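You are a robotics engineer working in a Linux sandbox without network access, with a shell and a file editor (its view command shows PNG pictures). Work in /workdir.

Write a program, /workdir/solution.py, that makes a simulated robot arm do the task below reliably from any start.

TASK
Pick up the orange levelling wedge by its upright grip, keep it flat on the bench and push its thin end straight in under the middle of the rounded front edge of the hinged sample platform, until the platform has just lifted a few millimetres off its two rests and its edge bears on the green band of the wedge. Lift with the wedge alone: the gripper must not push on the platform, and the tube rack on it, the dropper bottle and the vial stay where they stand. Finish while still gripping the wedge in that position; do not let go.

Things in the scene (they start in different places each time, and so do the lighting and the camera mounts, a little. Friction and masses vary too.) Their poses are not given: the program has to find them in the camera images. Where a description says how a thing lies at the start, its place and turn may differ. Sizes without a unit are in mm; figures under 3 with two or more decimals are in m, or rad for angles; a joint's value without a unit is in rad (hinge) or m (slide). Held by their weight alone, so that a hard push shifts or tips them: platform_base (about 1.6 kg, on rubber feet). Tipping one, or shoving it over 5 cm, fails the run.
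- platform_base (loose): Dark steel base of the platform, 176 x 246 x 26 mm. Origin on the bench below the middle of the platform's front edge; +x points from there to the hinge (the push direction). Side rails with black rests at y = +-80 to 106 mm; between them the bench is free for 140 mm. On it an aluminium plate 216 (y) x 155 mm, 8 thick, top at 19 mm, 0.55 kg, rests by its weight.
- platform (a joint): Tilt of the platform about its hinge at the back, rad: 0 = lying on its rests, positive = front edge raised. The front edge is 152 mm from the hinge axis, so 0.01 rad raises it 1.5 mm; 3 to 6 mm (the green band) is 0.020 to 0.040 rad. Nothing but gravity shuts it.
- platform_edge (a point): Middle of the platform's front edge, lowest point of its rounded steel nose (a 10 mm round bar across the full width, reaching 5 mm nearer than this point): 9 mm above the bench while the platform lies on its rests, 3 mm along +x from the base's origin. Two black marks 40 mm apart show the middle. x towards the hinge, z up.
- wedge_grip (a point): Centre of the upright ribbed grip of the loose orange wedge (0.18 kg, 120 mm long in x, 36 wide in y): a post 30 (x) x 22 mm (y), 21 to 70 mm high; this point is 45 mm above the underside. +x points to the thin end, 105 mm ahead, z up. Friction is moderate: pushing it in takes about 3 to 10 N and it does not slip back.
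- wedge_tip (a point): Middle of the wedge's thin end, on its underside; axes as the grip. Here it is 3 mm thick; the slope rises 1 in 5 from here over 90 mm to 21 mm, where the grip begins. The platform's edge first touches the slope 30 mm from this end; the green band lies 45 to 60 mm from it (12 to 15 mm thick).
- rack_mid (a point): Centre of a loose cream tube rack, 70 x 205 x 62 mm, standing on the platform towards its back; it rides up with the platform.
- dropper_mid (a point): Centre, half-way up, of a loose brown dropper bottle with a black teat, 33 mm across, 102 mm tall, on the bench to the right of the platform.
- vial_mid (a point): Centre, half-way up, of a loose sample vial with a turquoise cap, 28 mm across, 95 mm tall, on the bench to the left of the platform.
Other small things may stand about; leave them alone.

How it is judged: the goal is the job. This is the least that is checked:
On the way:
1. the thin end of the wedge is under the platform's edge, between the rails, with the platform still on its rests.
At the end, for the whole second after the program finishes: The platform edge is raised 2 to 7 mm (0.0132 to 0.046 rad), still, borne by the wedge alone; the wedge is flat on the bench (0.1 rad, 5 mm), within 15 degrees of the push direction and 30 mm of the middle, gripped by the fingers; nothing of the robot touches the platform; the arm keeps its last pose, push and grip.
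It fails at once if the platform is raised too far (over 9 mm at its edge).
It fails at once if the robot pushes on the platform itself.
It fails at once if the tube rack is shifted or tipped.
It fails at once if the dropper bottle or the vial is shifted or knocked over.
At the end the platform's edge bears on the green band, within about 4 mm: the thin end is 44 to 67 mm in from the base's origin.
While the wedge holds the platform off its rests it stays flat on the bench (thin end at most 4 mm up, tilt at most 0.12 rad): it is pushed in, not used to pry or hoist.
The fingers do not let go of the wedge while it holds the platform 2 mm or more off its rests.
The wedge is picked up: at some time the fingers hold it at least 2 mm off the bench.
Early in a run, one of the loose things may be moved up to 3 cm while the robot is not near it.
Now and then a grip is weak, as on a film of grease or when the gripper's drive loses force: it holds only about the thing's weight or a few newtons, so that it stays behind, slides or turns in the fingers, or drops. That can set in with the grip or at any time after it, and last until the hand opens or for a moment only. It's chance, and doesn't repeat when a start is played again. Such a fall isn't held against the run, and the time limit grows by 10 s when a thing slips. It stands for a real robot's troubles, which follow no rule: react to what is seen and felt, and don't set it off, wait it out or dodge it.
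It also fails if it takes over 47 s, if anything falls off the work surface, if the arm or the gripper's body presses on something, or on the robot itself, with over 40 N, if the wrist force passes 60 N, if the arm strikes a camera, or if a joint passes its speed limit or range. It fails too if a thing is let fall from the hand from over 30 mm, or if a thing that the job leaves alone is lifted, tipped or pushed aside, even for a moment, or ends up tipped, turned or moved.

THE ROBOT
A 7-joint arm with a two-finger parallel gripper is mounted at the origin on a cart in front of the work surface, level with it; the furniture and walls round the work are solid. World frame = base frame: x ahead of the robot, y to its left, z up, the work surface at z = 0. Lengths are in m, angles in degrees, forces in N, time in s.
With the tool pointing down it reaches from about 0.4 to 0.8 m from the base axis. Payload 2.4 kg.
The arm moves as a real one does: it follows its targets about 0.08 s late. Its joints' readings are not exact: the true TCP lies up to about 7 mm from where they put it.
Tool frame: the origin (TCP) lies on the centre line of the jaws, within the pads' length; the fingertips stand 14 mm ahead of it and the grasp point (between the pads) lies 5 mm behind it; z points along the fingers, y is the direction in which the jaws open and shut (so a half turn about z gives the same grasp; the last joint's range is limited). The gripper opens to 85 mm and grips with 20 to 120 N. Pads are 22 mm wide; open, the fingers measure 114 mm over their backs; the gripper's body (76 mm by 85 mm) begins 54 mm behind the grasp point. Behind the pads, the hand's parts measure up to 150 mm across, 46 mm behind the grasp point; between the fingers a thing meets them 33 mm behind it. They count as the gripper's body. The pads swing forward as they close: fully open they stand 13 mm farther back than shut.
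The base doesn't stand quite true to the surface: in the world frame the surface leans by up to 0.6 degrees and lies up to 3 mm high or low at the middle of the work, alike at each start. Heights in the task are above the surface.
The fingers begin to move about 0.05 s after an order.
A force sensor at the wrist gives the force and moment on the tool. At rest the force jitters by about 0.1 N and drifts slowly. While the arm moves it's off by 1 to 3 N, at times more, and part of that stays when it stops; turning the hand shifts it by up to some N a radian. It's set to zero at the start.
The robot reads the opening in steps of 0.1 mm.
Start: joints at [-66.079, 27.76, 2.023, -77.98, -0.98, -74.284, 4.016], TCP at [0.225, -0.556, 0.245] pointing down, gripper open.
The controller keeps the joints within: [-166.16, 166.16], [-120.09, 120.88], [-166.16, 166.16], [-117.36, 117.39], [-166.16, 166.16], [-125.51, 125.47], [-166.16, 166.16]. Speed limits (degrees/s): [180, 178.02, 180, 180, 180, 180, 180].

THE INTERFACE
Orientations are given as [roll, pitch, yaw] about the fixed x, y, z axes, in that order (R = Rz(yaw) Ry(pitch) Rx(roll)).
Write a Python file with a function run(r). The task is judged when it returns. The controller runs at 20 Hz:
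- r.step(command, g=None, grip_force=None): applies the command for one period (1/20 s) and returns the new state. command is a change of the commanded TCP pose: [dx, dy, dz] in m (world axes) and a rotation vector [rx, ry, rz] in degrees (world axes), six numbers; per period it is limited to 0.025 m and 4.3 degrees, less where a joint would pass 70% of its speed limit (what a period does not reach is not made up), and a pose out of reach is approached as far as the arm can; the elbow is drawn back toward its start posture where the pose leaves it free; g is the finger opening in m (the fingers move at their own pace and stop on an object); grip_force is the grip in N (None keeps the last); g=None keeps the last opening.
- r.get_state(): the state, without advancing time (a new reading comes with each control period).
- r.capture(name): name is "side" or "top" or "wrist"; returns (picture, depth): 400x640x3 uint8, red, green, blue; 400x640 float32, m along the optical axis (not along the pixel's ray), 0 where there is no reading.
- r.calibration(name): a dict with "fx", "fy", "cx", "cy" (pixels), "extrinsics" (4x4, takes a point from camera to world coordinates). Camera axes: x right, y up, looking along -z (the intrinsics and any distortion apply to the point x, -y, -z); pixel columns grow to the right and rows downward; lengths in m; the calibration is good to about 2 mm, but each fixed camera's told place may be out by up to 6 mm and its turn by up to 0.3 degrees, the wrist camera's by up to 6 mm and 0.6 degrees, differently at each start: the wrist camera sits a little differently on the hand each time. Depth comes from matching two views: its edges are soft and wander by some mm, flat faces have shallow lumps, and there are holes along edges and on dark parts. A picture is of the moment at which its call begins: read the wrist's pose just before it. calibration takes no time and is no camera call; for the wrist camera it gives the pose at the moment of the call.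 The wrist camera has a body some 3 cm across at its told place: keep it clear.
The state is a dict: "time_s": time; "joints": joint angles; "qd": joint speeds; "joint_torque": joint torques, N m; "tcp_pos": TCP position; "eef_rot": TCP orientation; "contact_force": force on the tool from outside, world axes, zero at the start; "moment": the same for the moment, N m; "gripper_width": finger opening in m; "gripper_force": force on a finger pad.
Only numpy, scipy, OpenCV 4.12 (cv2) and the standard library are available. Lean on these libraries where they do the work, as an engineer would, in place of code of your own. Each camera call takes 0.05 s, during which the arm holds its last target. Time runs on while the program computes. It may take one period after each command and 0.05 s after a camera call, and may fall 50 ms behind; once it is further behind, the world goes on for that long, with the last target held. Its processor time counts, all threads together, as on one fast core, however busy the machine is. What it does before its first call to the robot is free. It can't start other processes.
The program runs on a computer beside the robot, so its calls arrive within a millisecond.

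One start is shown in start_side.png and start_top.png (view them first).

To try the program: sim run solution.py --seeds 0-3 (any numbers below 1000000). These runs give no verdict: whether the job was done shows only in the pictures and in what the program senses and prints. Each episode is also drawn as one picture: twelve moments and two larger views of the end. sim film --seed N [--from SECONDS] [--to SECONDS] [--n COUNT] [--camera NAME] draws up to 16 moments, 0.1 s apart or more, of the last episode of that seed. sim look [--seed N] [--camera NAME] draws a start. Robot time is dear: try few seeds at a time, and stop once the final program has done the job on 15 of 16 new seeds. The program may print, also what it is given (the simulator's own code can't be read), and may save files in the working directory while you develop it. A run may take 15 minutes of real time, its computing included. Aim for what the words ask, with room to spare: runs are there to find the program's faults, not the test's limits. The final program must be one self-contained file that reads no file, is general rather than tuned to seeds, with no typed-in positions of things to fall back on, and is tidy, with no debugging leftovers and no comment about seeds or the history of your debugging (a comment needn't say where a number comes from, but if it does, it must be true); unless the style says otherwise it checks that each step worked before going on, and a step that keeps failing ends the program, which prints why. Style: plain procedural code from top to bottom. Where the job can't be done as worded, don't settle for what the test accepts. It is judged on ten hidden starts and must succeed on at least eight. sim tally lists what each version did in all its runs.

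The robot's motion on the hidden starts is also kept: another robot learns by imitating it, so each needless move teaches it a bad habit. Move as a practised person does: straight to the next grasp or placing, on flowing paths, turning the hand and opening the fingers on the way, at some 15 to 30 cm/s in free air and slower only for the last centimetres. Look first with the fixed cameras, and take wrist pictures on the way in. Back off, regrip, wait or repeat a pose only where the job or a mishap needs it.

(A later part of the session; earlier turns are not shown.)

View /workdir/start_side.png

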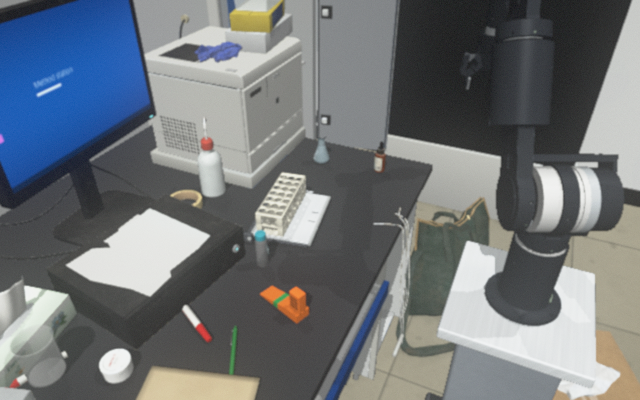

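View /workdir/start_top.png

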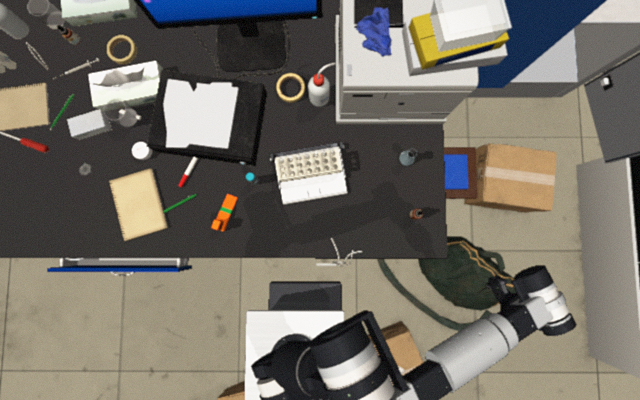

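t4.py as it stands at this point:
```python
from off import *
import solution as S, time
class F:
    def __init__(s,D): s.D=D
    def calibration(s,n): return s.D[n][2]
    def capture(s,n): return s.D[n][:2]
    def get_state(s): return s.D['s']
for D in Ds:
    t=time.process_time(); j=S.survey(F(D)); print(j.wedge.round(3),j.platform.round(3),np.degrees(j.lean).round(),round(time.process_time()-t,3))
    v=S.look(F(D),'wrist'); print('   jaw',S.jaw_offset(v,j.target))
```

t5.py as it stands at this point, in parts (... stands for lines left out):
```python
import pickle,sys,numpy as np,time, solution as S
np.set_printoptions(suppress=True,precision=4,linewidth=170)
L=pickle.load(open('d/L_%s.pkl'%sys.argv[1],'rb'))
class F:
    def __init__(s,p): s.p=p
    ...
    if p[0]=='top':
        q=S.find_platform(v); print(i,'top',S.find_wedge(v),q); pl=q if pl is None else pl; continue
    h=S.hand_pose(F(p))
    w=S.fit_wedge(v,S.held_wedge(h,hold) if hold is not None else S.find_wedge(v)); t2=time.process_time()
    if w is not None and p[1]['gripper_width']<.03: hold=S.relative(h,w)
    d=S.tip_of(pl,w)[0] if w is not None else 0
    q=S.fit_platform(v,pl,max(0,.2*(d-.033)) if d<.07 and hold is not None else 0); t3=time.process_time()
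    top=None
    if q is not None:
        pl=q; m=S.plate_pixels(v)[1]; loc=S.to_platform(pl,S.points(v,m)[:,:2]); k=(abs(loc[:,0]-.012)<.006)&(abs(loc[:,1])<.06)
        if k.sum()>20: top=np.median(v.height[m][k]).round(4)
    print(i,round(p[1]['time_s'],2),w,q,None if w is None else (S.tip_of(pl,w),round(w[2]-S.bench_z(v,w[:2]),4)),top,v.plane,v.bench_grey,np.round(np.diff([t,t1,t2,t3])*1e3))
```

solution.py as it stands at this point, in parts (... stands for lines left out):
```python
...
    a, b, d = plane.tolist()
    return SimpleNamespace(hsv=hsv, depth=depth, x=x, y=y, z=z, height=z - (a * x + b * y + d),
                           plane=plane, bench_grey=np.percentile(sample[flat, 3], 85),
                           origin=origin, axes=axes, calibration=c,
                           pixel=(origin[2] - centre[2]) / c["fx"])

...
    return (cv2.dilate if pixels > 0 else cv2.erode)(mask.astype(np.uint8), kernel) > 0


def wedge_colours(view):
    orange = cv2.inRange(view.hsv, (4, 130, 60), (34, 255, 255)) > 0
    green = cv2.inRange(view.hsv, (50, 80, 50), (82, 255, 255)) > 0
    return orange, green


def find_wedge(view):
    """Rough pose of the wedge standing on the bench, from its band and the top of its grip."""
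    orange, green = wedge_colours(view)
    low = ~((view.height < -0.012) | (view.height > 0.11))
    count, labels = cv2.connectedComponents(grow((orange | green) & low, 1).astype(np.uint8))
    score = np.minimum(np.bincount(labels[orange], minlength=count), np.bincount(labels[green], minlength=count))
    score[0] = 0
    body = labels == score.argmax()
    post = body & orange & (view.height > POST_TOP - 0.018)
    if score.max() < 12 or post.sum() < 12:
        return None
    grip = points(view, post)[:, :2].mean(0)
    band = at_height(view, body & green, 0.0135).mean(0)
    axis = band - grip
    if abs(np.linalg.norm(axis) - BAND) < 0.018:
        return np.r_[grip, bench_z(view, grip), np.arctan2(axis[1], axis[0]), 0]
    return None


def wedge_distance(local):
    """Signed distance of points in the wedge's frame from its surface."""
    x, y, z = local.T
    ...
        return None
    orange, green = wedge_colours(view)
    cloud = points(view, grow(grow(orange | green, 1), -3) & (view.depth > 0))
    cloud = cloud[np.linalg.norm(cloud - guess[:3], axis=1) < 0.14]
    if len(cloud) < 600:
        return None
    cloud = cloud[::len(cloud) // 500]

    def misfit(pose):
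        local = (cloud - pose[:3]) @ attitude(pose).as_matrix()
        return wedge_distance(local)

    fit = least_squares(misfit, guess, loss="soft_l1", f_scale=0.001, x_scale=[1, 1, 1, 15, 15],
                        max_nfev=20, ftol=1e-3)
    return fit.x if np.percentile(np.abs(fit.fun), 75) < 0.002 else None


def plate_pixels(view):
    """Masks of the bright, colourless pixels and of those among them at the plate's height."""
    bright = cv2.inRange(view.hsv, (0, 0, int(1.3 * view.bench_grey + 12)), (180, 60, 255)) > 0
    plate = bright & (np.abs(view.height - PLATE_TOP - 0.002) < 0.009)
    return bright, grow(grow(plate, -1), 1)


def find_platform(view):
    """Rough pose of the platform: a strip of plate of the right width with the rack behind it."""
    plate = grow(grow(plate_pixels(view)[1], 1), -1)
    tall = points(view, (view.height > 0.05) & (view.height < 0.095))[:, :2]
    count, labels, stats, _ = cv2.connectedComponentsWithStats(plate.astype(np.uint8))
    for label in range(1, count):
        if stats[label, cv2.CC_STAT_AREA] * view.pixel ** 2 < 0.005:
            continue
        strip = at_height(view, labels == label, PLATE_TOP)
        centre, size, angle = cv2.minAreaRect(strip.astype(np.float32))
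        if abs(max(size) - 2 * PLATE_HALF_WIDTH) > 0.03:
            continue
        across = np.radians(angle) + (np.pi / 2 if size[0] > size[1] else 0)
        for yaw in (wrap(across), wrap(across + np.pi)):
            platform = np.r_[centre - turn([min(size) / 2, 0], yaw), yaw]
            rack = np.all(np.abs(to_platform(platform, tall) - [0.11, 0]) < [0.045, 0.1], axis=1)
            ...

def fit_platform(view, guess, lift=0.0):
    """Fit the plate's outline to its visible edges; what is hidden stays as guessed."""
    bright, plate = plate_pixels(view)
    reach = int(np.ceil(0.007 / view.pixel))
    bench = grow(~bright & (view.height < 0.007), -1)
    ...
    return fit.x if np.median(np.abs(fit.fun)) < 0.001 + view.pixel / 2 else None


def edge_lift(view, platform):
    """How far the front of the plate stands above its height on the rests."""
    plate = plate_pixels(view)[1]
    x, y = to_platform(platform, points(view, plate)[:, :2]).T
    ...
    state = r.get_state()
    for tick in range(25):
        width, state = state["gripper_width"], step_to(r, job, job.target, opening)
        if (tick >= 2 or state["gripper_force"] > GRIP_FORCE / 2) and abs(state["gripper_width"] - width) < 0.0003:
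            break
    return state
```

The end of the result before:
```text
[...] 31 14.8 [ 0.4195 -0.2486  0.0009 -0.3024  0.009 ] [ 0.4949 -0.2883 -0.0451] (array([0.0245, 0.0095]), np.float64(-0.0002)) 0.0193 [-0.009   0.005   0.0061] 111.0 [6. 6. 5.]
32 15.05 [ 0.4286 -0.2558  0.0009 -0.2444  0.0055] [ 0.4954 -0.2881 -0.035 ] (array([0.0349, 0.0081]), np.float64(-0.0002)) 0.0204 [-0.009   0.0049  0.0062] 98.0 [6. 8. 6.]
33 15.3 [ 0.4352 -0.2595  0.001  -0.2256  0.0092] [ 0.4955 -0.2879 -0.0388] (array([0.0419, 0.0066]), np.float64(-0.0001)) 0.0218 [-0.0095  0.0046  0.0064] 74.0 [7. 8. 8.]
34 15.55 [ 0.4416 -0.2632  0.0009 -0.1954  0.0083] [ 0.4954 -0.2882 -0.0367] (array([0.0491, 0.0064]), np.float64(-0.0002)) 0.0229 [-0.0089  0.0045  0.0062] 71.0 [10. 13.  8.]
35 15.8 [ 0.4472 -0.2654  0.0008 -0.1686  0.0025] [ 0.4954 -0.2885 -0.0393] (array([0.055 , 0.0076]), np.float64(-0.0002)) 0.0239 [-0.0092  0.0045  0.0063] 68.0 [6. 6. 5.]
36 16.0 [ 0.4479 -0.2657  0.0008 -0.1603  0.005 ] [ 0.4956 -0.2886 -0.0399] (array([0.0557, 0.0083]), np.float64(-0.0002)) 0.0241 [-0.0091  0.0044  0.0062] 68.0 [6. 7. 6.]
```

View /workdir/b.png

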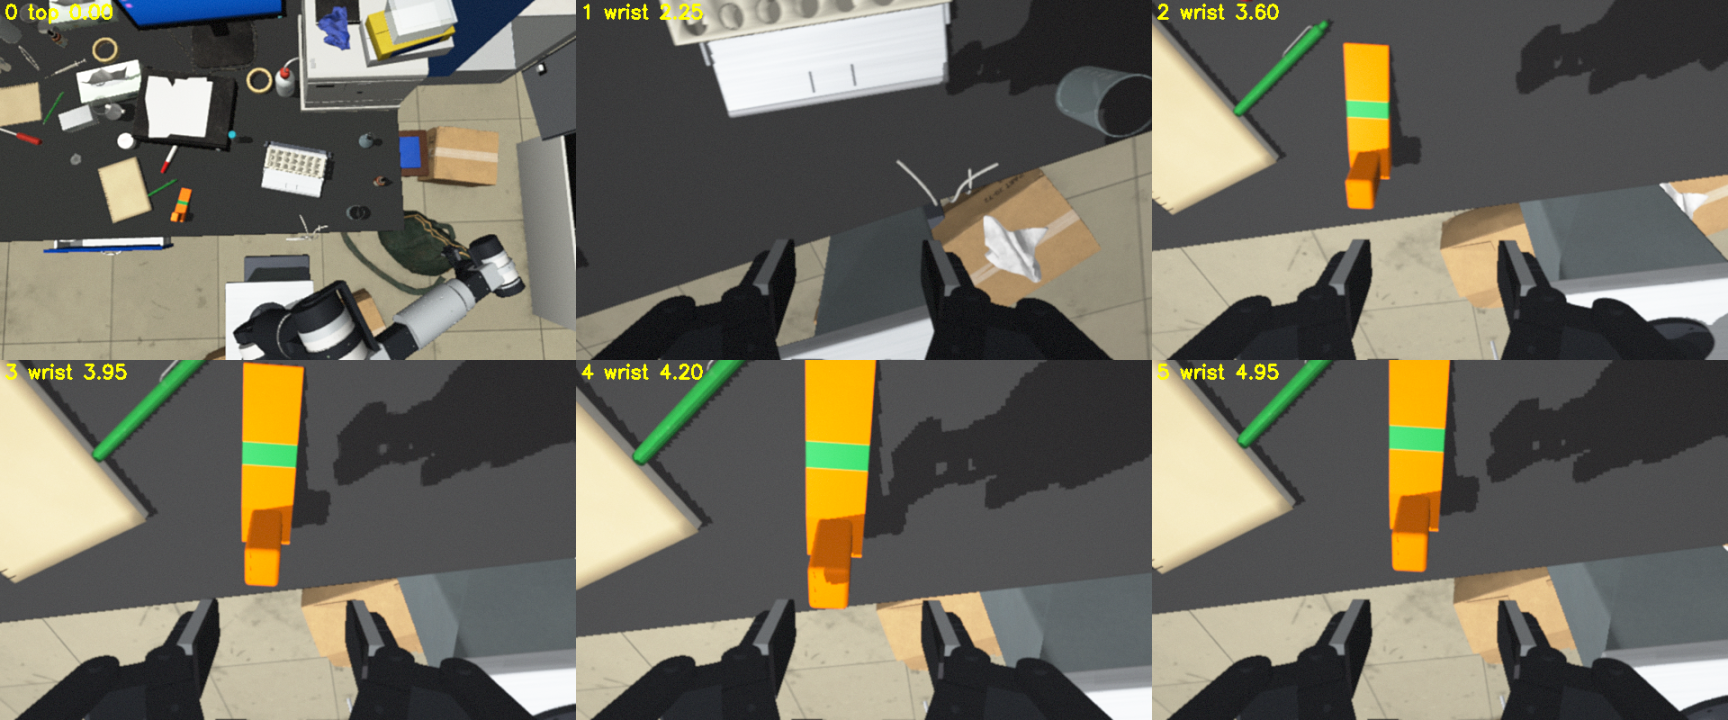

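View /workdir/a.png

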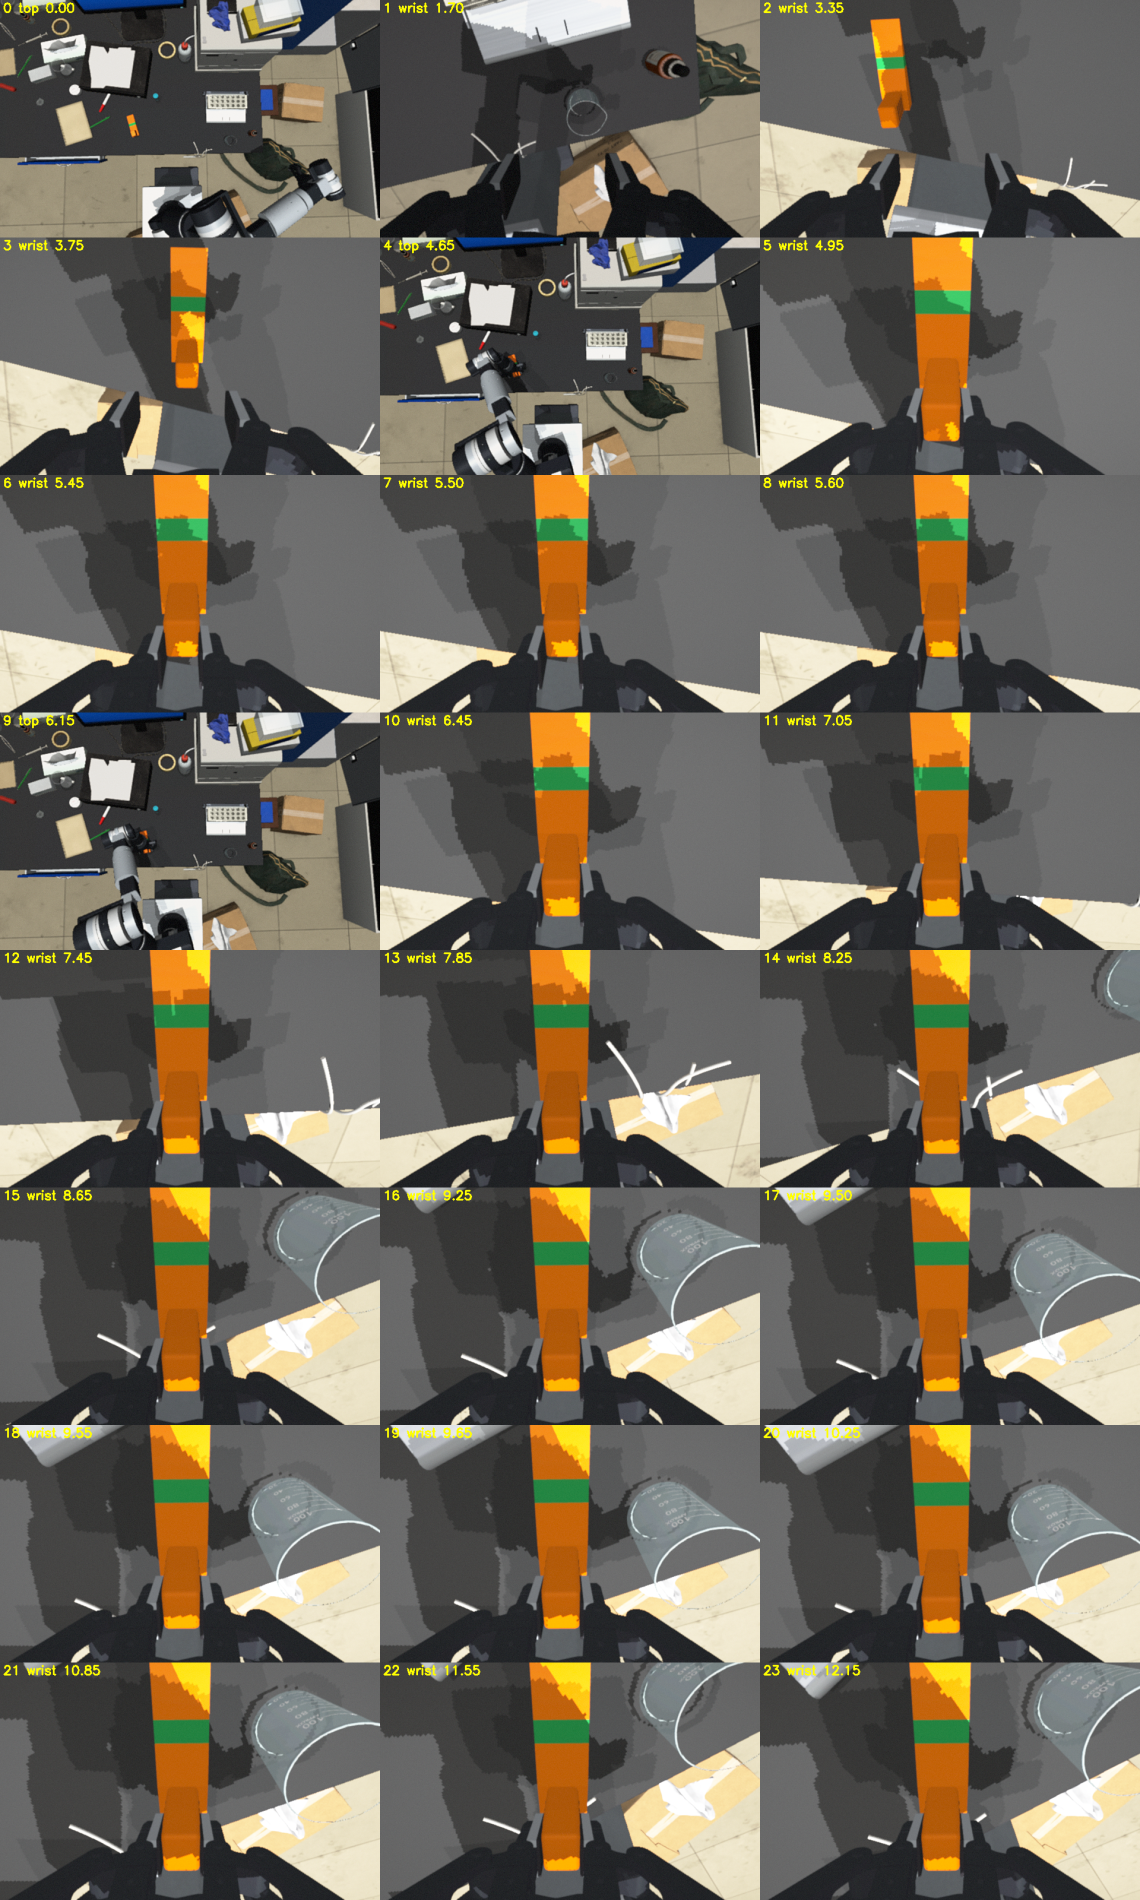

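```bash
cd /workdir; export OMP_NUM_THREADS=1 OPENBLAS_NUM_THREADS=1; python3 - <<'E'
s=open('solution.py').read()
a=s.index("def find_wedge"); b=s.index("def wedge_distance")
s=s[:a]+'''def find_wedge(view):
    """Rough pose of the upright wedge, from its band and the top of its grip."""
    orange, green = wedge_pixels(view)
    heights = view.height[orange & (view.depth > 0)]
    if min(len(heights), green.sum()) < 12:
        return None
    lift = max(np.percentile(heights, 97) - POST_TOP, 0.0)
    post = orange & (view.height > POST_TOP + lift - 0.018)
    if post.sum() < 12:
        return None
    grip = points(view, post)[:, :2].mean(0)
    axis = at_height(view, green, 0.0135 + lift).mean(0) - grip
    if abs(np.linalg.norm(axis) - BAND) > 0.018:
        return None
    return np.r_[grip, bench_z(view, grip) + lift, np.arctan2(axis[1], axis[0]), 0]


'''+s[b:]
a=s.index("def wedge_colours"); b=s.index("def find_wedge")
s=s[:a]+'''def wedge_pixels(view):
    """Masks of the wedge's orange and green pixels: the patch that has most of both colours."""
    if view.wedge is None:
        low = ~((view.height < -0.012) | (view.height > 0.12))
        orange = (cv2.inRange(view.hsv, (4, 130, 60), (34, 255, 255)) > 0) & low
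        green = (cv2.inRange(view.hsv, (50, 80, 50), (82, 255, 255)) > 0) & low
        count, labels = cv2.connectedComponents(grow(orange | green, 1).astype(np.uint8))
        score = np.bincount(labels[orange], minlength=count) * (np.bincount(labels[green], minlength=count) + 1)
        body = labels == score.argmax()
        view.wedge = orange & body, green & body
    return view.wedge


'''+s[b:]
s=s.replace("wedge_colours(view)","wedge_pixels(view)").replace("origin=origin, axes=axes, calibration=c,","origin=origin, axes=axes, calibration=c, wedge=None,")
a=s.index("    cloud = cloud[np.linalg.norm(cloud - guess[:3]"); b=s.index("def plate_pixels")
s=s[:a]+'''    if len(cloud) < 600:
        return None
    cloud = cloud[::len(cloud) // 500]

    def misfit(pose):
        return wedge_distance((cloud - pose[:3]) @ attitude(pose).as_matrix())

    pose = robust_fit(misfit, guess, [1, 1, 1, 15, 15])
    return pose if np.percentile(np.abs(misfit(pose)), 80) < 0.0015 else None


'''+s[b:]
s=s.replace('''def wedge_pixels(view):''','''def robust_fit(misfit, guess, scale):
    """Least squares near a guess that first draws on all the points and then ignores the stray ones."""
    steps = 0.01 * np.array(scale)
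    change = np.zeros(len(guess))
    for tolerance in (0.004, 0.0008):
        change = least_squares(lambda c: misfit(guess + c * steps) / tolerance, change,
                               loss="cauchy", max_nfev=12, ftol=1e-3).x
    return guess + change * steps


def wedge_pixels(view):''')
a=s.index("def plate_pixels"); b=s.index("def find_platform")
s=s[:a]+'''def plate_pixels(view):
    """Mask of the light, colourless pixels at the plate's height."""
    light = cv2.inRange(view.hsv, (0, 0, int(0.9 * view.bench_grey + 20)), (180, 60, 255)) > 0
    return grow(grow(light & (np.abs(view.height - PLATE_TOP - 0.002) < 0.009), -1), 1)


def plate_edges(view):
    """Mask of the pixels where the plate ends against the darker bench beside it, in light or shade."""
    reach = int(np.ceil(0.005 / view.pixel))
    grey = view.hsv[..., 2]
    bench = grow(view.height < 0.004, -1)
    beside = cv2.dilate(grey * bench, np.ones((2 * reach + 5,) * 2, np.uint8))
    near = grow(plate_pixels(view), reach) & (beside > 0)
    lighter = (grey > 1.2 * beside.astype(np.float32) + 8) & (view.hsv[..., 1] < 90)
    darker = ~lighter & ~grow(view.hsv[..., 1] >= 90, 2)
    outside = cv2.connectedComponents(darker.astype(np.uint8), connectivity=4)[1]
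    touching = np.bincount(outside[bench & darker], minlength=outside.max() + 1) > 0
    return lighter & near & grow(touching[outside], 1)


'''+s[b:]
s=s.replace("plate_pixels(view)[1]","plate_pixels(view)")
a=s.index("    bright, plate = plate_pixels(view)"); b=s.index("def edge_lift")
s=s[:a]+'''    outline = at_height(view, plate_edges(view), NOSE_Z + lift)
    local = to_platform(guess, outline)
    outline = outline[(np.abs(local[:, 0] - 0.005) < 0.045) & (np.abs(local[:, 1]) < PLATE_HALF_WIDTH + 0.04)]
    if len(outline) < 30:
        return None
    outline = outline[::max(len(outline) // 200, 1)]

    def misfit(platform):
        x, y = to_platform(platform, outline).T
        gap = np.maximum(NOSE_X - NOSE_RADIUS - x, np.abs(y) - PLATE_HALF_WIDTH)
        return np.r_[gap, 0.05 * (platform - guess)[:2]]

    platform = robust_fit(misfit, guess, [1, 1, 10])
    x, y = to_platform(platform, outline).T
    on_front = np.abs(x - NOSE_X + NOSE_RADIUS) < 0.001 + view.pixel
    covered = 0.01 * len(np.unique(np.round(y[on_front] / 0.01)))
    return platform if covered >= 0.09 and np.ptp(y[on_front]) > 0.12 else None


'''+s[b:]
s=s.replace('''        if (tick >= 2 or state["gripper_force"] > GRIP_FORCE / 2) and abs(state["gripper_width"] - width) < 0.0003:''','''        if tick >= 2 and abs(state["gripper_width"] - width) < 0.0003:''')
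open('solution.py','w').write(s)
E
sed -i 's/plate_pixels(v)\[1\]/plate_pixels(v)/; s/t2=time.process_time()$/w=w if w is not None else S.fit_wedge(v,S.find_wedge(v)); t2=time.process_time()/' t5.py
cat > t6.py <<'E'
import pickle,sys,numpy as np,cv2, solution as S
class F:
    def __init__(s,p): s.p=p
    def calibration(s,n): return s.p[2]
    def capture(s,n): return s.p[3:]
I=[]
for a in sys.argv[1:]:
    k,ii=a.split(':'); L=pickle.load(open('d/L_%s.pkl'%k,'rb'))
    for i in map(int,ii.split(',')):
        p=L['pics'][i]; v=S.look(F(p),p[0]); im=p[3][...,::-1].copy(); im[S.plate_edges(v)]=(0,0,255); I.append(im[:150] if p[0]=='wrist' else cv2.resize(im[120:270,250:490],(640,150*8//3))[120:270])
if len(I)%2: I.append(0*I[0])
cv2.imwrite('a.png',cv2.resize(np.vstack([np.hstack(I[i:i+2]) for i in range(0,len(I),2)]),None,fx=1.4,fy=1.4))
E
python3 t6.py ad74ba:0,1,17,20,23,30,32,36 f07f4b:1,13,14,17 1550e1:1 0fca19:1,-1 514ef9:1,-1,-5; for k in 1550e1; do python3 t5.py $k|head -6; done;  for k in ad74ba f07f4b 0fca19 514ef9; do python3 t5.py $k | cut -c1-190; done; python3 t4.py
```

View /workdir/a.png

```text
0 top [ 0.4017  0.323   0.0006 -0.1702  0.    ] [ 0.479  -0.0833 -0.2078]
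1 2.25 None [ 0.4701 -0.0786 -0.1974] None 0.0193 [-0.0068 -0.0031  0.0015] 63.0 [ 8.  4. 15.]
2 3.6 [ 0.4004  0.3393 -0.0014 -0.224   0.0054] None (array([-0.0453,  0.3934]), np.float64(-0.0001)) None [-0.0091 -0.0055  0.0042] 81.0 [ 8. 16.  8.]
3 3.95 [ 0.4009  0.3393 -0.0012 -0.2222  0.0061] None (array([-0.0448,  0.3936]), np.float64(-0.0)) None [-0.0094 -0.006   0.0046] 84.0 [ 7. 19.  9.]
4 4.2 [ 0.4008  0.3377 -0.0014 -0.2255  0.0067] None (array([-0.0446,  0.3917]), np.float64(-0.0001)) None [-0.0091 -0.0062  0.0044] 85.0 [ 7. 17.  8.]
5 4.95 [ 0.4007  0.3381 -0.0015 -0.2287  0.0072] None (array([-0.0448,  0.3917]), np.float64(-0.0001)) None [-0.0087 -0.0062  0.0042] 82.0 [ 6. 18.  8.]
0 top [0.4404 0.1961 0.0005 0.3248 0.    ] [ 0.4942 -0.2987 -0.0141]
1 1.7 None [ 0.4924 -0.2895 -0.0022] None 0.0193 [-0.0089  0.0032  0.0068] 68.0 [ 8.  5. 16.]
2 3.35 [0.4205 0.1957 0.0009 0.339  0.0103] None (array([0.026 , 0.5202]), np.float64(-0.0003)) None [-0.0135 -0.0015  0.0073] 102.0 [ 9. 19.  9.]
3 3.75 [0.4209 0.1956 0.0005 0.3462 0.0128] None (array([0.0261, 0.5208]), np.float64(-0.0001)) None [-0.0141 -0.0027  0.0071] 106.0 [ 7. 20. 12.]
4 top None [ 0.4942 -0.2986 -0.0143]
5 4.95 [ 0.4227  0.1953 -0.0003  0.3237  0.0105] None (array([0.0287, 0.5183]), np.float64(-0.0002)) None [-0.0139 -0.003   0.0063] 119.0 [ 8. 20. 10.]
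6 5.45 [0.4181 0.163  0.0012 0.2763 0.0137] None (array([0.0257, 0.4812]), np.float64(0.0012)) None [-0.0136 -0.0021  0.0061] 112.0 [ 8. 20. 10.]
7 5.5 [0.4152 0.1505 0.0012 0.2503 0.0175] None (array([0.0235, 0.466 ]), np.float64(0.0012)) None [-0.0135 -0.0021  0.0059] 112.0 [ 8. 12. 10.]
8 5.6 [0.4127 0.14   0.0013 0.223  0.0188] None (array([0.0217, 0.4528]), np.float64(0.0012)) None [-0.0136 -0.002   0.006 ] 111.0 [ 9. 14.  9.]
9 top None [ 0.4942 -0.2986 -0.0142]
10 6.45 [ 0.4138  0.1405 -0.0001  0.2391  0.0113] None (array([0.0224, 0.4549]), np.float64(-0.0002)) None [-0.0134 -0.0018  0.0058] 113.0 [ 9. 20. 10.]
11 7.05 [0.4025 0.0856 0.0159 0.1206 0.0118] None (array([0.0135, 0.3878]), np.float64(0.0156)) None [-0.0129 -0.0006  0.0055] 110.0 [11. 19. 12.]
12 7.45 [ 0.3874  0.0063  0.016  -0.0379  0.0126] None (array([-0.0007,  0.2918]), np.float64(0.0153)) None [-0.0123  0.001   0.0054] 109.0 [10. 16. 10.]
13 7.85 [ 0.3751 -0.0718  0.0165 -0.2057  0.011 ] None (array([-0.0149,  0.1963]), np.float64(0.0156)) None [-0.0115  0.0027  0.0054] 103.0 [ 9. 15. 11.]
14 8.25 [ 0.379  -0.1511  0.0167 -0.3642  0.0118] None (array([-0.0155,  0.101 ]), np.float64(0.0156)) None [-0.0099  0.0044  0.0055] 104.0 [ 9. 11.  9.]
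15 8.65 [ 0.3838 -0.1991  0.0153 -0.4698  0.0118] None (array([-0.0151,  0.0428]), np.float64(0.0141)) None [-0.0092  0.0056  0.0058] 103.0 [ 8. 13. 11.]
16 9.25 [ 0.387  -0.2171  0.0011 -0.4935  0.0091] None (array([-0.013 ,  0.0226]), np.float64(-0.0)) None [-0.0089  0.006   0.0058] 106.0 [ 8. 17. 15.]
17 9.5 [ 0.3941 -0.2246  0.001  -0.4602  0.0091] None (array([-0.0043,  0.0183]), np.float64(-0.0001)) None [-0.0089  0.0058  0.0059] 108.0 [ 8. 15. 16.]
18 9.55 [ 0.3963 -0.2277  0.001  -0.4358  0.0099] None (array([-0.0009,  0.0175]), np.float64(-0.0001)) None [-0.0085  0.0056  0.0057] 108.0 [ 8. 12. 15.]
19 9.65 [ 0.3983 -0.2292  0.0009 -0.4279  0.0081] None (array([0.0014, 0.0167]), np.float64(-0.0002)) None [-0.0087  0.0056  0.0058] 109.0 [ 8. 14. 17.]
20 10.25 [ 0.3985 -0.2296  0.0009 -0.4431  0.0066] None (array([0.001 , 0.0149]), np.float64(-0.0002)) None [-0.0086  0.0057  0.0058] 109.0 [ 8. 16. 15.]
21 10.85 [ 0.3806 -0.2202  0.0017 -0.4421  0.0088] None (array([-0.0169,  0.0243]), np.float64(0.0005)) None [-0.0088  0.0054  0.0057] 105.0 [ 8. 16. 16.]
22 11.55 [ 0.3824 -0.2027  0.0189 -0.5921  0.0041] None (array([-0.0229,  0.0282]), np.float64(0.0176)) None [-0.0084  0.0062  0.0058] 105.0 [ 8. 12. 14.]
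23 12.15 [ 0.3913 -0.1995  0.0015 -0.6224  0.0099] None (array([-0.0158,  0.0288]), np.float64(0.0004)) None [-0.0084  0.0065  0.0057] 107.0 [ 7. 14. 14.]
24 12.2 [ 0.3926 -0.2014  0.0013 -0.6201  0.007 ] None (array([-0.0144,  0.0271]), np.float64(0.0002)) None [-0.0082  0.0066  0.0057] 107.0 [ 7. 11. 12.]
25 12.3 [ 0.3938 -0.2024  0.0014 -0.6193  0.0086] None (array([-0.0131,  0.0262]), np.float64(0.0003)) None [-0.0083  0.0063  0.0057] 108.0 [ 6. 13. 16.]
26 12.85 [ 0.3943 -0.2019  0.0011 -0.6147  0.0095] None (array([-0.0123,  0.0271]), np.float64(-0.0)) None [-0.0077  0.0063  0.0054] 108.0 [ 9. 14. 14.]
27 13.45 [ 0.3901 -0.2147  0.0181 -0.4922  0.0093] None (array([-0.0098,  0.0252]), np.float64(0.0168)) None [-0.0088  0.006   0.006 ] 104.0 [ 7. 14. 16.]
28 14.05 [ 0.3912 -0.221   0.001  -0.446   0.0071] None (array([-0.0065,  0.0232]), np.float64(-0.0002)) None [-0.009   0.0056  0.006 ] 108.0 [ 7. 13. 14.]
29 14.3 [ 0.3984 -0.229   0.001  -0.4192  0.0097] None (array([0.0019, 0.0177]), np.float64(-0.0002)) None [-0.0091  0.0054  0.006 ] 109.0 [ 7. 15. 15.]
30 14.55 [ 0.4085 -0.2405  0.0009 -0.3639  0.007 ] None (array([0.0142, 0.0117]), np.float64(-0.0002)) None [-0.0092  0.0054  0.0062] 110.0 [ 8. 15. 14.]
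31 14.8 [ 0.4196 -0.2486  0.0009 -0.322   0.0092] [ 0.494  -0.2888 -0.0045] (array([0.0251, 0.0071]), np.float64(-0.0002)) 0.0193 [-0.009   0.005   0.0061] 111.0 [ 7. 14. 16.]
32 15.05 [ 0.4286 -0.2558  0.0008 -0.2453  0.0052] [ 0.4936 -0.2886 -0.0051] (array([0.0369, 0.0075]), np.float64(-0.0002)) 0.0204 [-0.009   0.0049  0.0062] 98.0 [ 7. 13. 13.]
33 15.3 [ 0.435  -0.2605  0.0009 -0.2322  0.0089] [ 0.4934 -0.2888 -0.0062] (array([0.0437, 0.0044]), np.float64(-0.0001)) 0.0218 [-0.0095  0.0046  0.0064] 74.0 [ 7. 20. 14.]
34 15.55 [ 0.4415 -0.2636  0.0008 -0.1982  0.0081] [ 0.4932 -0.289  -0.0058] (array([0.0512, 0.005 ]), np.float64(-0.0002)) 0.0229 [-0.0089  0.0045  0.0062] 71.0 [10. 16. 13.]
35 15.8 [ 0.4472 -0.2652  0.0008 -0.1709  0.003 ] [ 0.4932 -0.2894 -0.0063] (array([0.0574, 0.0067]), np.float64(-0.0002)) 0.024 [-0.0092  0.0045  0.0063] 68.0 [ 9. 15. 12.]
36 16.0 [ 0.4479 -0.2656  0.0008 -0.1621  0.0054] [ 0.4932 -0.2895 -0.0061] (array([0.0583, 0.0073]), np.float64(-0.0002)) 0.0241 [-0.0091  0.0044  0.0062] 68.0 [ 7. 11. 14.]
0 top [ 0.4429  0.1881 -0.0028 -0.5731  0.    ] [ 0.5328 -0.2076 -0.2459]
1 1.9 None [ 0.5283 -0.1979 -0.2312] None 0.0194 [-0.0022  0.0111  0.0031] 61.0 [ 8.  6. 17.]
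2 3.15 [ 0.4362  0.1783  0.0001 -0.558   0.0097] None (array([-0.0764,  0.3114]), np.float64(0.0)) None [-0.0049  0.0089  0.0006] 91.0 [ 8. 19.  9.]
3 3.5 [ 0.4371  0.179  -0.0001 -0.5895  0.0092] None (array([-0.0768,  0.3091]), np.float64(0.0002)) None [-0.0045  0.008   0.0002] 98.0 [ 7. 19. 10.]
4 4.75 [ 0.4371  0.1772 -0.0001 -0.5825  0.0088] None (array([-0.0761,  0.3081]), np.float64(0.0002)) None [-0.0048  0.0078  0.0005] 101.0 [ 8. 19.  9.]
5 top None [ 0.5327 -0.2078 -0.2437]
6 5.3 [ 0.4389  0.138   0.0138 -0.5438  0.0085] None (array([-0.064 ,  0.2742]), np.float64(0.014)) None [-0.0047  0.0083  0.0007] 101.0 [ 9. 13.  9.]
7 5.8 [ 0.4414  0.0301  0.0168 -0.4487  0.0066] None (array([-0.0343,  0.1794]), np.float64(0.0166)) None [-0.0046  0.0097  0.0019] 106.0 [ 7. 13. 10.]
8 6.3 [ 0.4327 -0.0772  0.0165 -0.3394  0.0087] None (array([-0.0163,  0.0842]), np.float64(0.016)) None [-0.0045  0.0106  0.0033] 106.0 [ 8. 13.  8.]
9 6.8 [ 0.4156 -0.1507  0.0158 -0.2612  0.009 ] None (array([-0.0156,  0.017 ]), np.float64(0.015)) None [-0.0046  0.0109  0.0043] 102.0 [ 7. 12. 10.]
10 8.15 [ 0.417  -0.1727  0.001  -0.2467  0.0083] None (array([-0.0091, -0.0026]), np.float64(0.0002)) None [-0.0044  0.0112  0.0045] 106.0 [ 8. 13.  9.]
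11 8.6 [ 0.4265 -0.1762  0.0009 -0.2369  0.0068] None (array([ 0.001 , -0.0028]), np.float64(0.0002)) None [-0.0044  0.0113  0.0046] 106.0 [ 7. 14. 10.]
12 9.05 [ 0.4357 -0.1794  0.0009 -0.2353  0.0049] [ 0.5276 -0.2055 -0.234 ] (array([0.0096, 0.004 ]), np.float64(0.0002)) None [-0.0041  0.0113  0.0045] 106.0 [ 8. 13. 13.]
13 9.5 [ 0.4457 -0.1792  0.0008 -0.2329  0.008 ] [ 0.5287 -0.2002 -0.2344] (array([0.0193, 0.0013]), np.float64(0.0001)) 0.0194 [-0.0042  0.0113  0.0046] 107.0 [ 7. 16. 19.]
14 9.95 [ 0.4551 -0.181   0.0009 -0.252   0.0086] [ 0.5272 -0.2066 -0.234 ] (array([0.029 , 0.0062]), np.float64(0.0003)) 0.0194 [-0.0045  0.0114  0.0047] 72.0 [11. 14. 15.]
15 10.4 [ 0.4637 -0.184   0.0008 -0.2454  0.0087] [ 0.5286 -0.2003 -0.2341] (array([ 0.038 , -0.0005]), np.float64(0.0002)) 0.0202 [-0.0043  0.0116  0.0047] 67.0 [ 8. 12. 12.]
16 10.85 [ 0.4736 -0.1856  0.0008 -0.234   0.007 ] [ 0.5285 -0.2004 -0.234 ] (array([0.0482, 0.0017]), np.float64(0.0002)) 0.0222 [-0.0046  0.0117  0.0049] 66.0 [ 7. 12. 13.]
17 11.2 [ 0.4765 -0.1862  0.0007 -0.2468  0.0087] [ 0.5285 -0.2005 -0.2341] (array([0.0511, 0.0005]), np.float64(0.0002)) 0.0227 [-0.0045  0.0116  0.0048] 65.0 [ 7. 11. 14.]
0 top [ 0.3761  0.2269 -0.0012  0.3458  0.    ] [ 0.4651 -0.0496  0.2233]
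1 2.45 None [ 0.4657 -0.0458  0.2347] None 0.0193 [-0.0088  0.0047  0.0052] 79.0 [ 7.  4. 15.]
2 3.5 [0.3962 0.2206 0.001  0.3876 0.0096] [ 0.4641 -0.0478  0.2354] (array([0.1004, 0.2927]), np.float64(-0.0002)) 0.0193 [-0.0117  0.0028  0.0052] 86.0 [ 7. 18. 14.]
3 3.85 [0.3962 0.221  0.0007 0.3451 0.0105] None (array([0.1011, 0.2887]), np.float64(-0.0001)) None [-0.0126  0.0021  0.0053] 99.0 [ 6. 19. 14.]
4 top None [ 0.4651 -0.0502  0.2254]
5 5.05 [0.3968 0.2223 0.0003 0.345  0.0087] None (array([0.102 , 0.2899]), np.float64(0.0)) None [-0.0125  0.0022  0.0047] 106.0 [ 7. 19.  9.]
6 5.4 [0.3937 0.217  0.0134 0.3343 0.0045] None (array([0.0978, 0.2843]), np.float64(0.0131)) None [-0.012   0.0022  0.0045] 100.0 [ 7. 15.  8.]
7 5.8 [0.3394 0.1556 0.0172 0.3185 0.0085] None (array([0.0308, 0.2356]), np.float64(0.0166)) None [-0.0111  0.0021  0.0041] 89.0 [ 6. 15.  9.]
8 6.2 [0.314  0.0777 0.0179 0.2777 0.0077] None (array([-0.0117,  0.1614]), np.float64(0.0169)) None [-0.0109  0.0025  0.0042] 82.0 [ 7. 17.  8.]
9 6.6 [ 0.3323 -0.0053  0.0179  0.2385  0.0088] None (array([-0.0132,  0.0724]), np.float64(0.0168)) None [-0.0097  0.0034  0.0043] 92.0 [ 6. 13.  9.]
10 7.0 [ 0.3438 -0.0558  0.015   0.2369  0.0093] None (array([-0.0138,  0.0204]), np.float64(0.0139)) None [-0.0097  0.004   0.0047] 97.0 [ 7. 12.  9.]
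11 7.6 [ 0.3503 -0.0739  0.0017  0.2215  0.0106] None (array([-0.0117, -0.0003]), np.float64(0.0006)) None [-0.0097  0.0042  0.0048] 99.0 [ 9. 15. 12.]
12 7.85 [ 0.3552 -0.0731  0.0011  0.2362  0.007 ] None (array([-0.0067,  0.0008]), np.float64(0.0001)) None [-0.009   0.0044  0.0045] 99.0 [ 9. 15. 10.]
13 8.1 [ 0.3648 -0.0698  0.001   0.2157  0.0079] None (array([ 0.0033, -0.0003]), np.float64(0.0)) None [-0.0093  0.0043  0.0047] 98.0 [ 9. 14. 10.]
14 8.35 [ 0.3773 -0.0667  0.0008  0.2253  0.0063] None (array([0.0162, 0.0008]), np.float64(-0.0001)) None [-0.0096  0.0046  0.0049] 98.0 [ 9. 16.  9.]
15 8.6 [ 0.3897 -0.0647  0.0009  0.2443  0.0074] [ 0.4663 -0.0473  0.2284] (array([0.0265, 0.002 ]), np.float64(-0.0)) 0.0193 [-0.0096  0.0044  0.0049] 97.0 [ 8. 16. 15.]
16 8.85 [ 0.3984 -0.062   0.0009  0.2215  0.0088] [ 0.4667 -0.0501  0.2295] (array([0.0358, 0.003 ]), np.float64(0.0001)) 0.0197 [-0.0093  0.0048  0.0049] 81.0 [ 8. 13. 15.]
17 9.1 [ 0.4058 -0.0599  0.0009  0.2112  0.0079] [ 0.4668 -0.0515  0.2314] (array([0.0438, 0.0037]), np.float64(0.0001)) 0.0211 [-0.0088  0.0047  0.0047] 80.0 [ 7. 13. 15.]
18 9.35 [ 0.4124 -0.0582  0.0008  0.2101  0.0098] [ 0.4665 -0.0511  0.231 ] (array([0.0507, 0.0033]), np.float64(0.0)) 0.0224 [-0.0089  0.0047  0.0047] 79.0 [ 7. 12. 13.]
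19 9.7 [ 0.4184 -0.0582  0.0007  0.2332  0.0032] [ 0.4665 -0.051   0.2312] (array([0.0566, 0.0042]), np.float64(-0.0001)) 0.0234 [-0.009   0.0049  0.0048] 79.0 [ 6. 15. 13.]
0 top [ 0.3718  0.2875 -0.0015 -0.1056  0.    ] [ 0.5044 -0.2395  0.1805]
1 1.9 None [ 0.5061 -0.2378  0.1858] None 0.0194 [-0.0006  0.0068  0.0021] 85.0 [12.  8. 28.]
2 3.65 [ 0.3882  0.2856  0.0001 -0.1705  0.0042] None (array([0.0792, 0.4995]), np.float64(-0.0001)) None [-0.0057  0.0042  0.0013] 81.0 [12. 34. 17.]
3 4.0 [ 0.3879  0.283  -0.0001 -0.1607  0.0062] None (array([0.0788, 0.4979]), np.float64(-0.0)) None [-0.0058  0.0035  0.0012] 86.0 [11. 38. 23.]
4 top None [ 0.5042 -0.239   0.1839]
5 5.2 [ 0.3885  0.2836 -0.0001 -0.1666  0.0061] None (array([0.0793, 0.4978]), np.float64(0.0001)) None [-0.0059  0.0032  0.0012] 108.0 [11. 28. 13.]
6 5.6 [ 0.3871  0.2654  0.0144 -0.1324  0.0037] None (array([0.0757, 0.4836]), np.float64(0.0146)) None [-0.0057  0.0034  0.0011] 100.0 [10. 19. 12.]
7 6.0 [ 0.3747  0.1798  0.0165 -0.1426  0.0053] None (array([0.0474, 0.4008]), np.float64(0.0164)) None [-0.0051  0.0037  0.0014] 96.0 [10. 19. 12.]
8 6.4 [ 0.3635  0.0924  0.017  -0.0877  0.0085] None (array([0.0219, 0.3225]), np.float64(0.0166)) None [-0.0044  0.0042  0.0016] 89.0 [10. 14.  9.]
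9 6.8 [ 0.3546  0.0056  0.017  -0.0603  0.0046] None (array([-0.0021,  0.2416]), np.float64(0.0164)) None [-0.0038  0.0048  0.0019] 79.0 [ 6. 11.  9.]
10 7.2 [ 0.3549 -0.0814  0.0175 -0.0255  0.0034] None (array([-0.017 ,  0.1596]), np.float64(0.0168)) None [-0.003   0.0053  0.0023] 79.0 [10. 14. 11.]
11 7.6 [ 0.371  -0.1671  0.0175  0.0172  0.0053] None (array([-0.0162,  0.0768]), np.float64(0.0167)) None [-0.002   0.006   0.0025] 84.0 [ 9. 17. 11.]
12 8.0 [ 0.3808 -0.2191  0.0145  0.0242  0.0038] None (array([-0.0161,  0.0246]), np.float64(0.0137)) None [-0.0027  0.0064  0.0033] 86.0 [ 9. 13.  9.]
13 8.6 [ 0.3859 -0.2389  0.0017  0.0381  0.0087] None (array([-0.0145,  0.0057]), np.float64(0.0009)) None [-0.0021  0.0068  0.0033] 89.0 [ 8. 12. 14.]
14 8.85 [ 0.3917 -0.239   0.0009  0.0532  0.0008] None (array([-0.0086,  0.0061]), np.float64(0.0)) None [-0.003   0.0066  0.0036] 90.0 [ 9. 23. 10.]
15 9.1 [ 0.4014 -0.2408  0.0009  0.0603  0.0023] None (array([0.0007, 0.0033]), np.float64(0.0001)) None [-0.0026  0.0068  0.0035] 92.0 [ 7. 17. 15.]
16 9.35 [ 0.4141 -0.2415  0.0008  0.078   0.0024] None (array([0.0133, 0.002 ]), np.float64(0.0001)) None [-0.0026  0.007   0.0035] 93.0 [12. 16. 16.]
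17 9.6 [ 0.4271 -0.2412  0.0007  0.1094  0.0006] [ 0.5053 -0.2378  0.1829] (array([0.0272, 0.0031]), np.float64(0.0)) 0.0193 [-0.0025  0.0073  0.0035] 93.0 [ 8. 16. 17.]
18 9.85 [ 0.4365 -0.2417  0.0008  0.1336  0.0012] [ 0.5054 -0.2377  0.1804] (array([0.0364, 0.0035]), np.float64(0.0001)) 0.0198 [-0.0024  0.0074  0.0035] 78.0 [12. 16. 15.]
19 10.1 [ 0.4438 -0.2411  0.0009  0.1316  0.0046] [ 0.5056 -0.2377  0.1766] (array([0.0434, 0.0028]), np.float64(0.0003)) 0.0212 [-0.0025  0.0072  0.0035] 77.0 [ 9. 22. 24.]
20 10.35 [ 0.4511 -0.2414  0.0008  0.1436  0.0041] [ 0.5053 -0.2378  0.1776] (array([0.051 , 0.0025]), np.float64(0.0002)) 0.0226 [-0.0023  0.0073  0.0034] 76.0 [10. 15. 14.]
21 10.7 [ 0.456  -0.2402  0.0007  0.1658  0.0025] [ 0.5051 -0.238   0.1797] (array([0.0563, 0.0052]), np.float64(0.0002)) 0.0235 [-0.0026  0.0073  0.0035] 77.0 [ 7. 17. 15.]
[ 0.402  0.323  0.001 -0.17   0.   ] [ 0.479 -0.083 -0.208] 20.0 0.055
   jaw -0.00041107054752001146
[ 0.443  0.188 -0.003 -0.573  0.   ] [ 0.533 -0.208 -0.246] 10.0 0.048
   jaw -0.0015732155645427938
[ 0.497  0.117 -0.003  0.177  0.   ] [ 0.422 -0.141  0.041] 26.0 0.047
   jaw 0.0001881579465443442
[ 0.376  0.227 -0.001  0.346  0.   ] [ 0.465 -0.05   0.223] 26.0 0.048
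   jaw 0.00443787030510108
[ 0.376  0.339 -0.008 -0.146  0.   ] [ 0.484 -0.061 -0.111] 20.0 0.048
   jaw -0.0010631848675275793
[ 0.354  0.354 -0.013 -0.007  0.   ] [ 0.497 -0.031 -0.006] 18.0 0.052
   jaw 0.0003578120285004406
[ 0.372  0.287 -0.001 -0.106  0.   ] [ 0.504 -0.239  0.181] 23.0 0.049
   jaw -0.0009395811729825156
[0.44  0.196 0.    0.325 0.   ] [ 0.494 -0.299 -0.014] 16.0 0.05
   jaw 0.0021640425937882145
```

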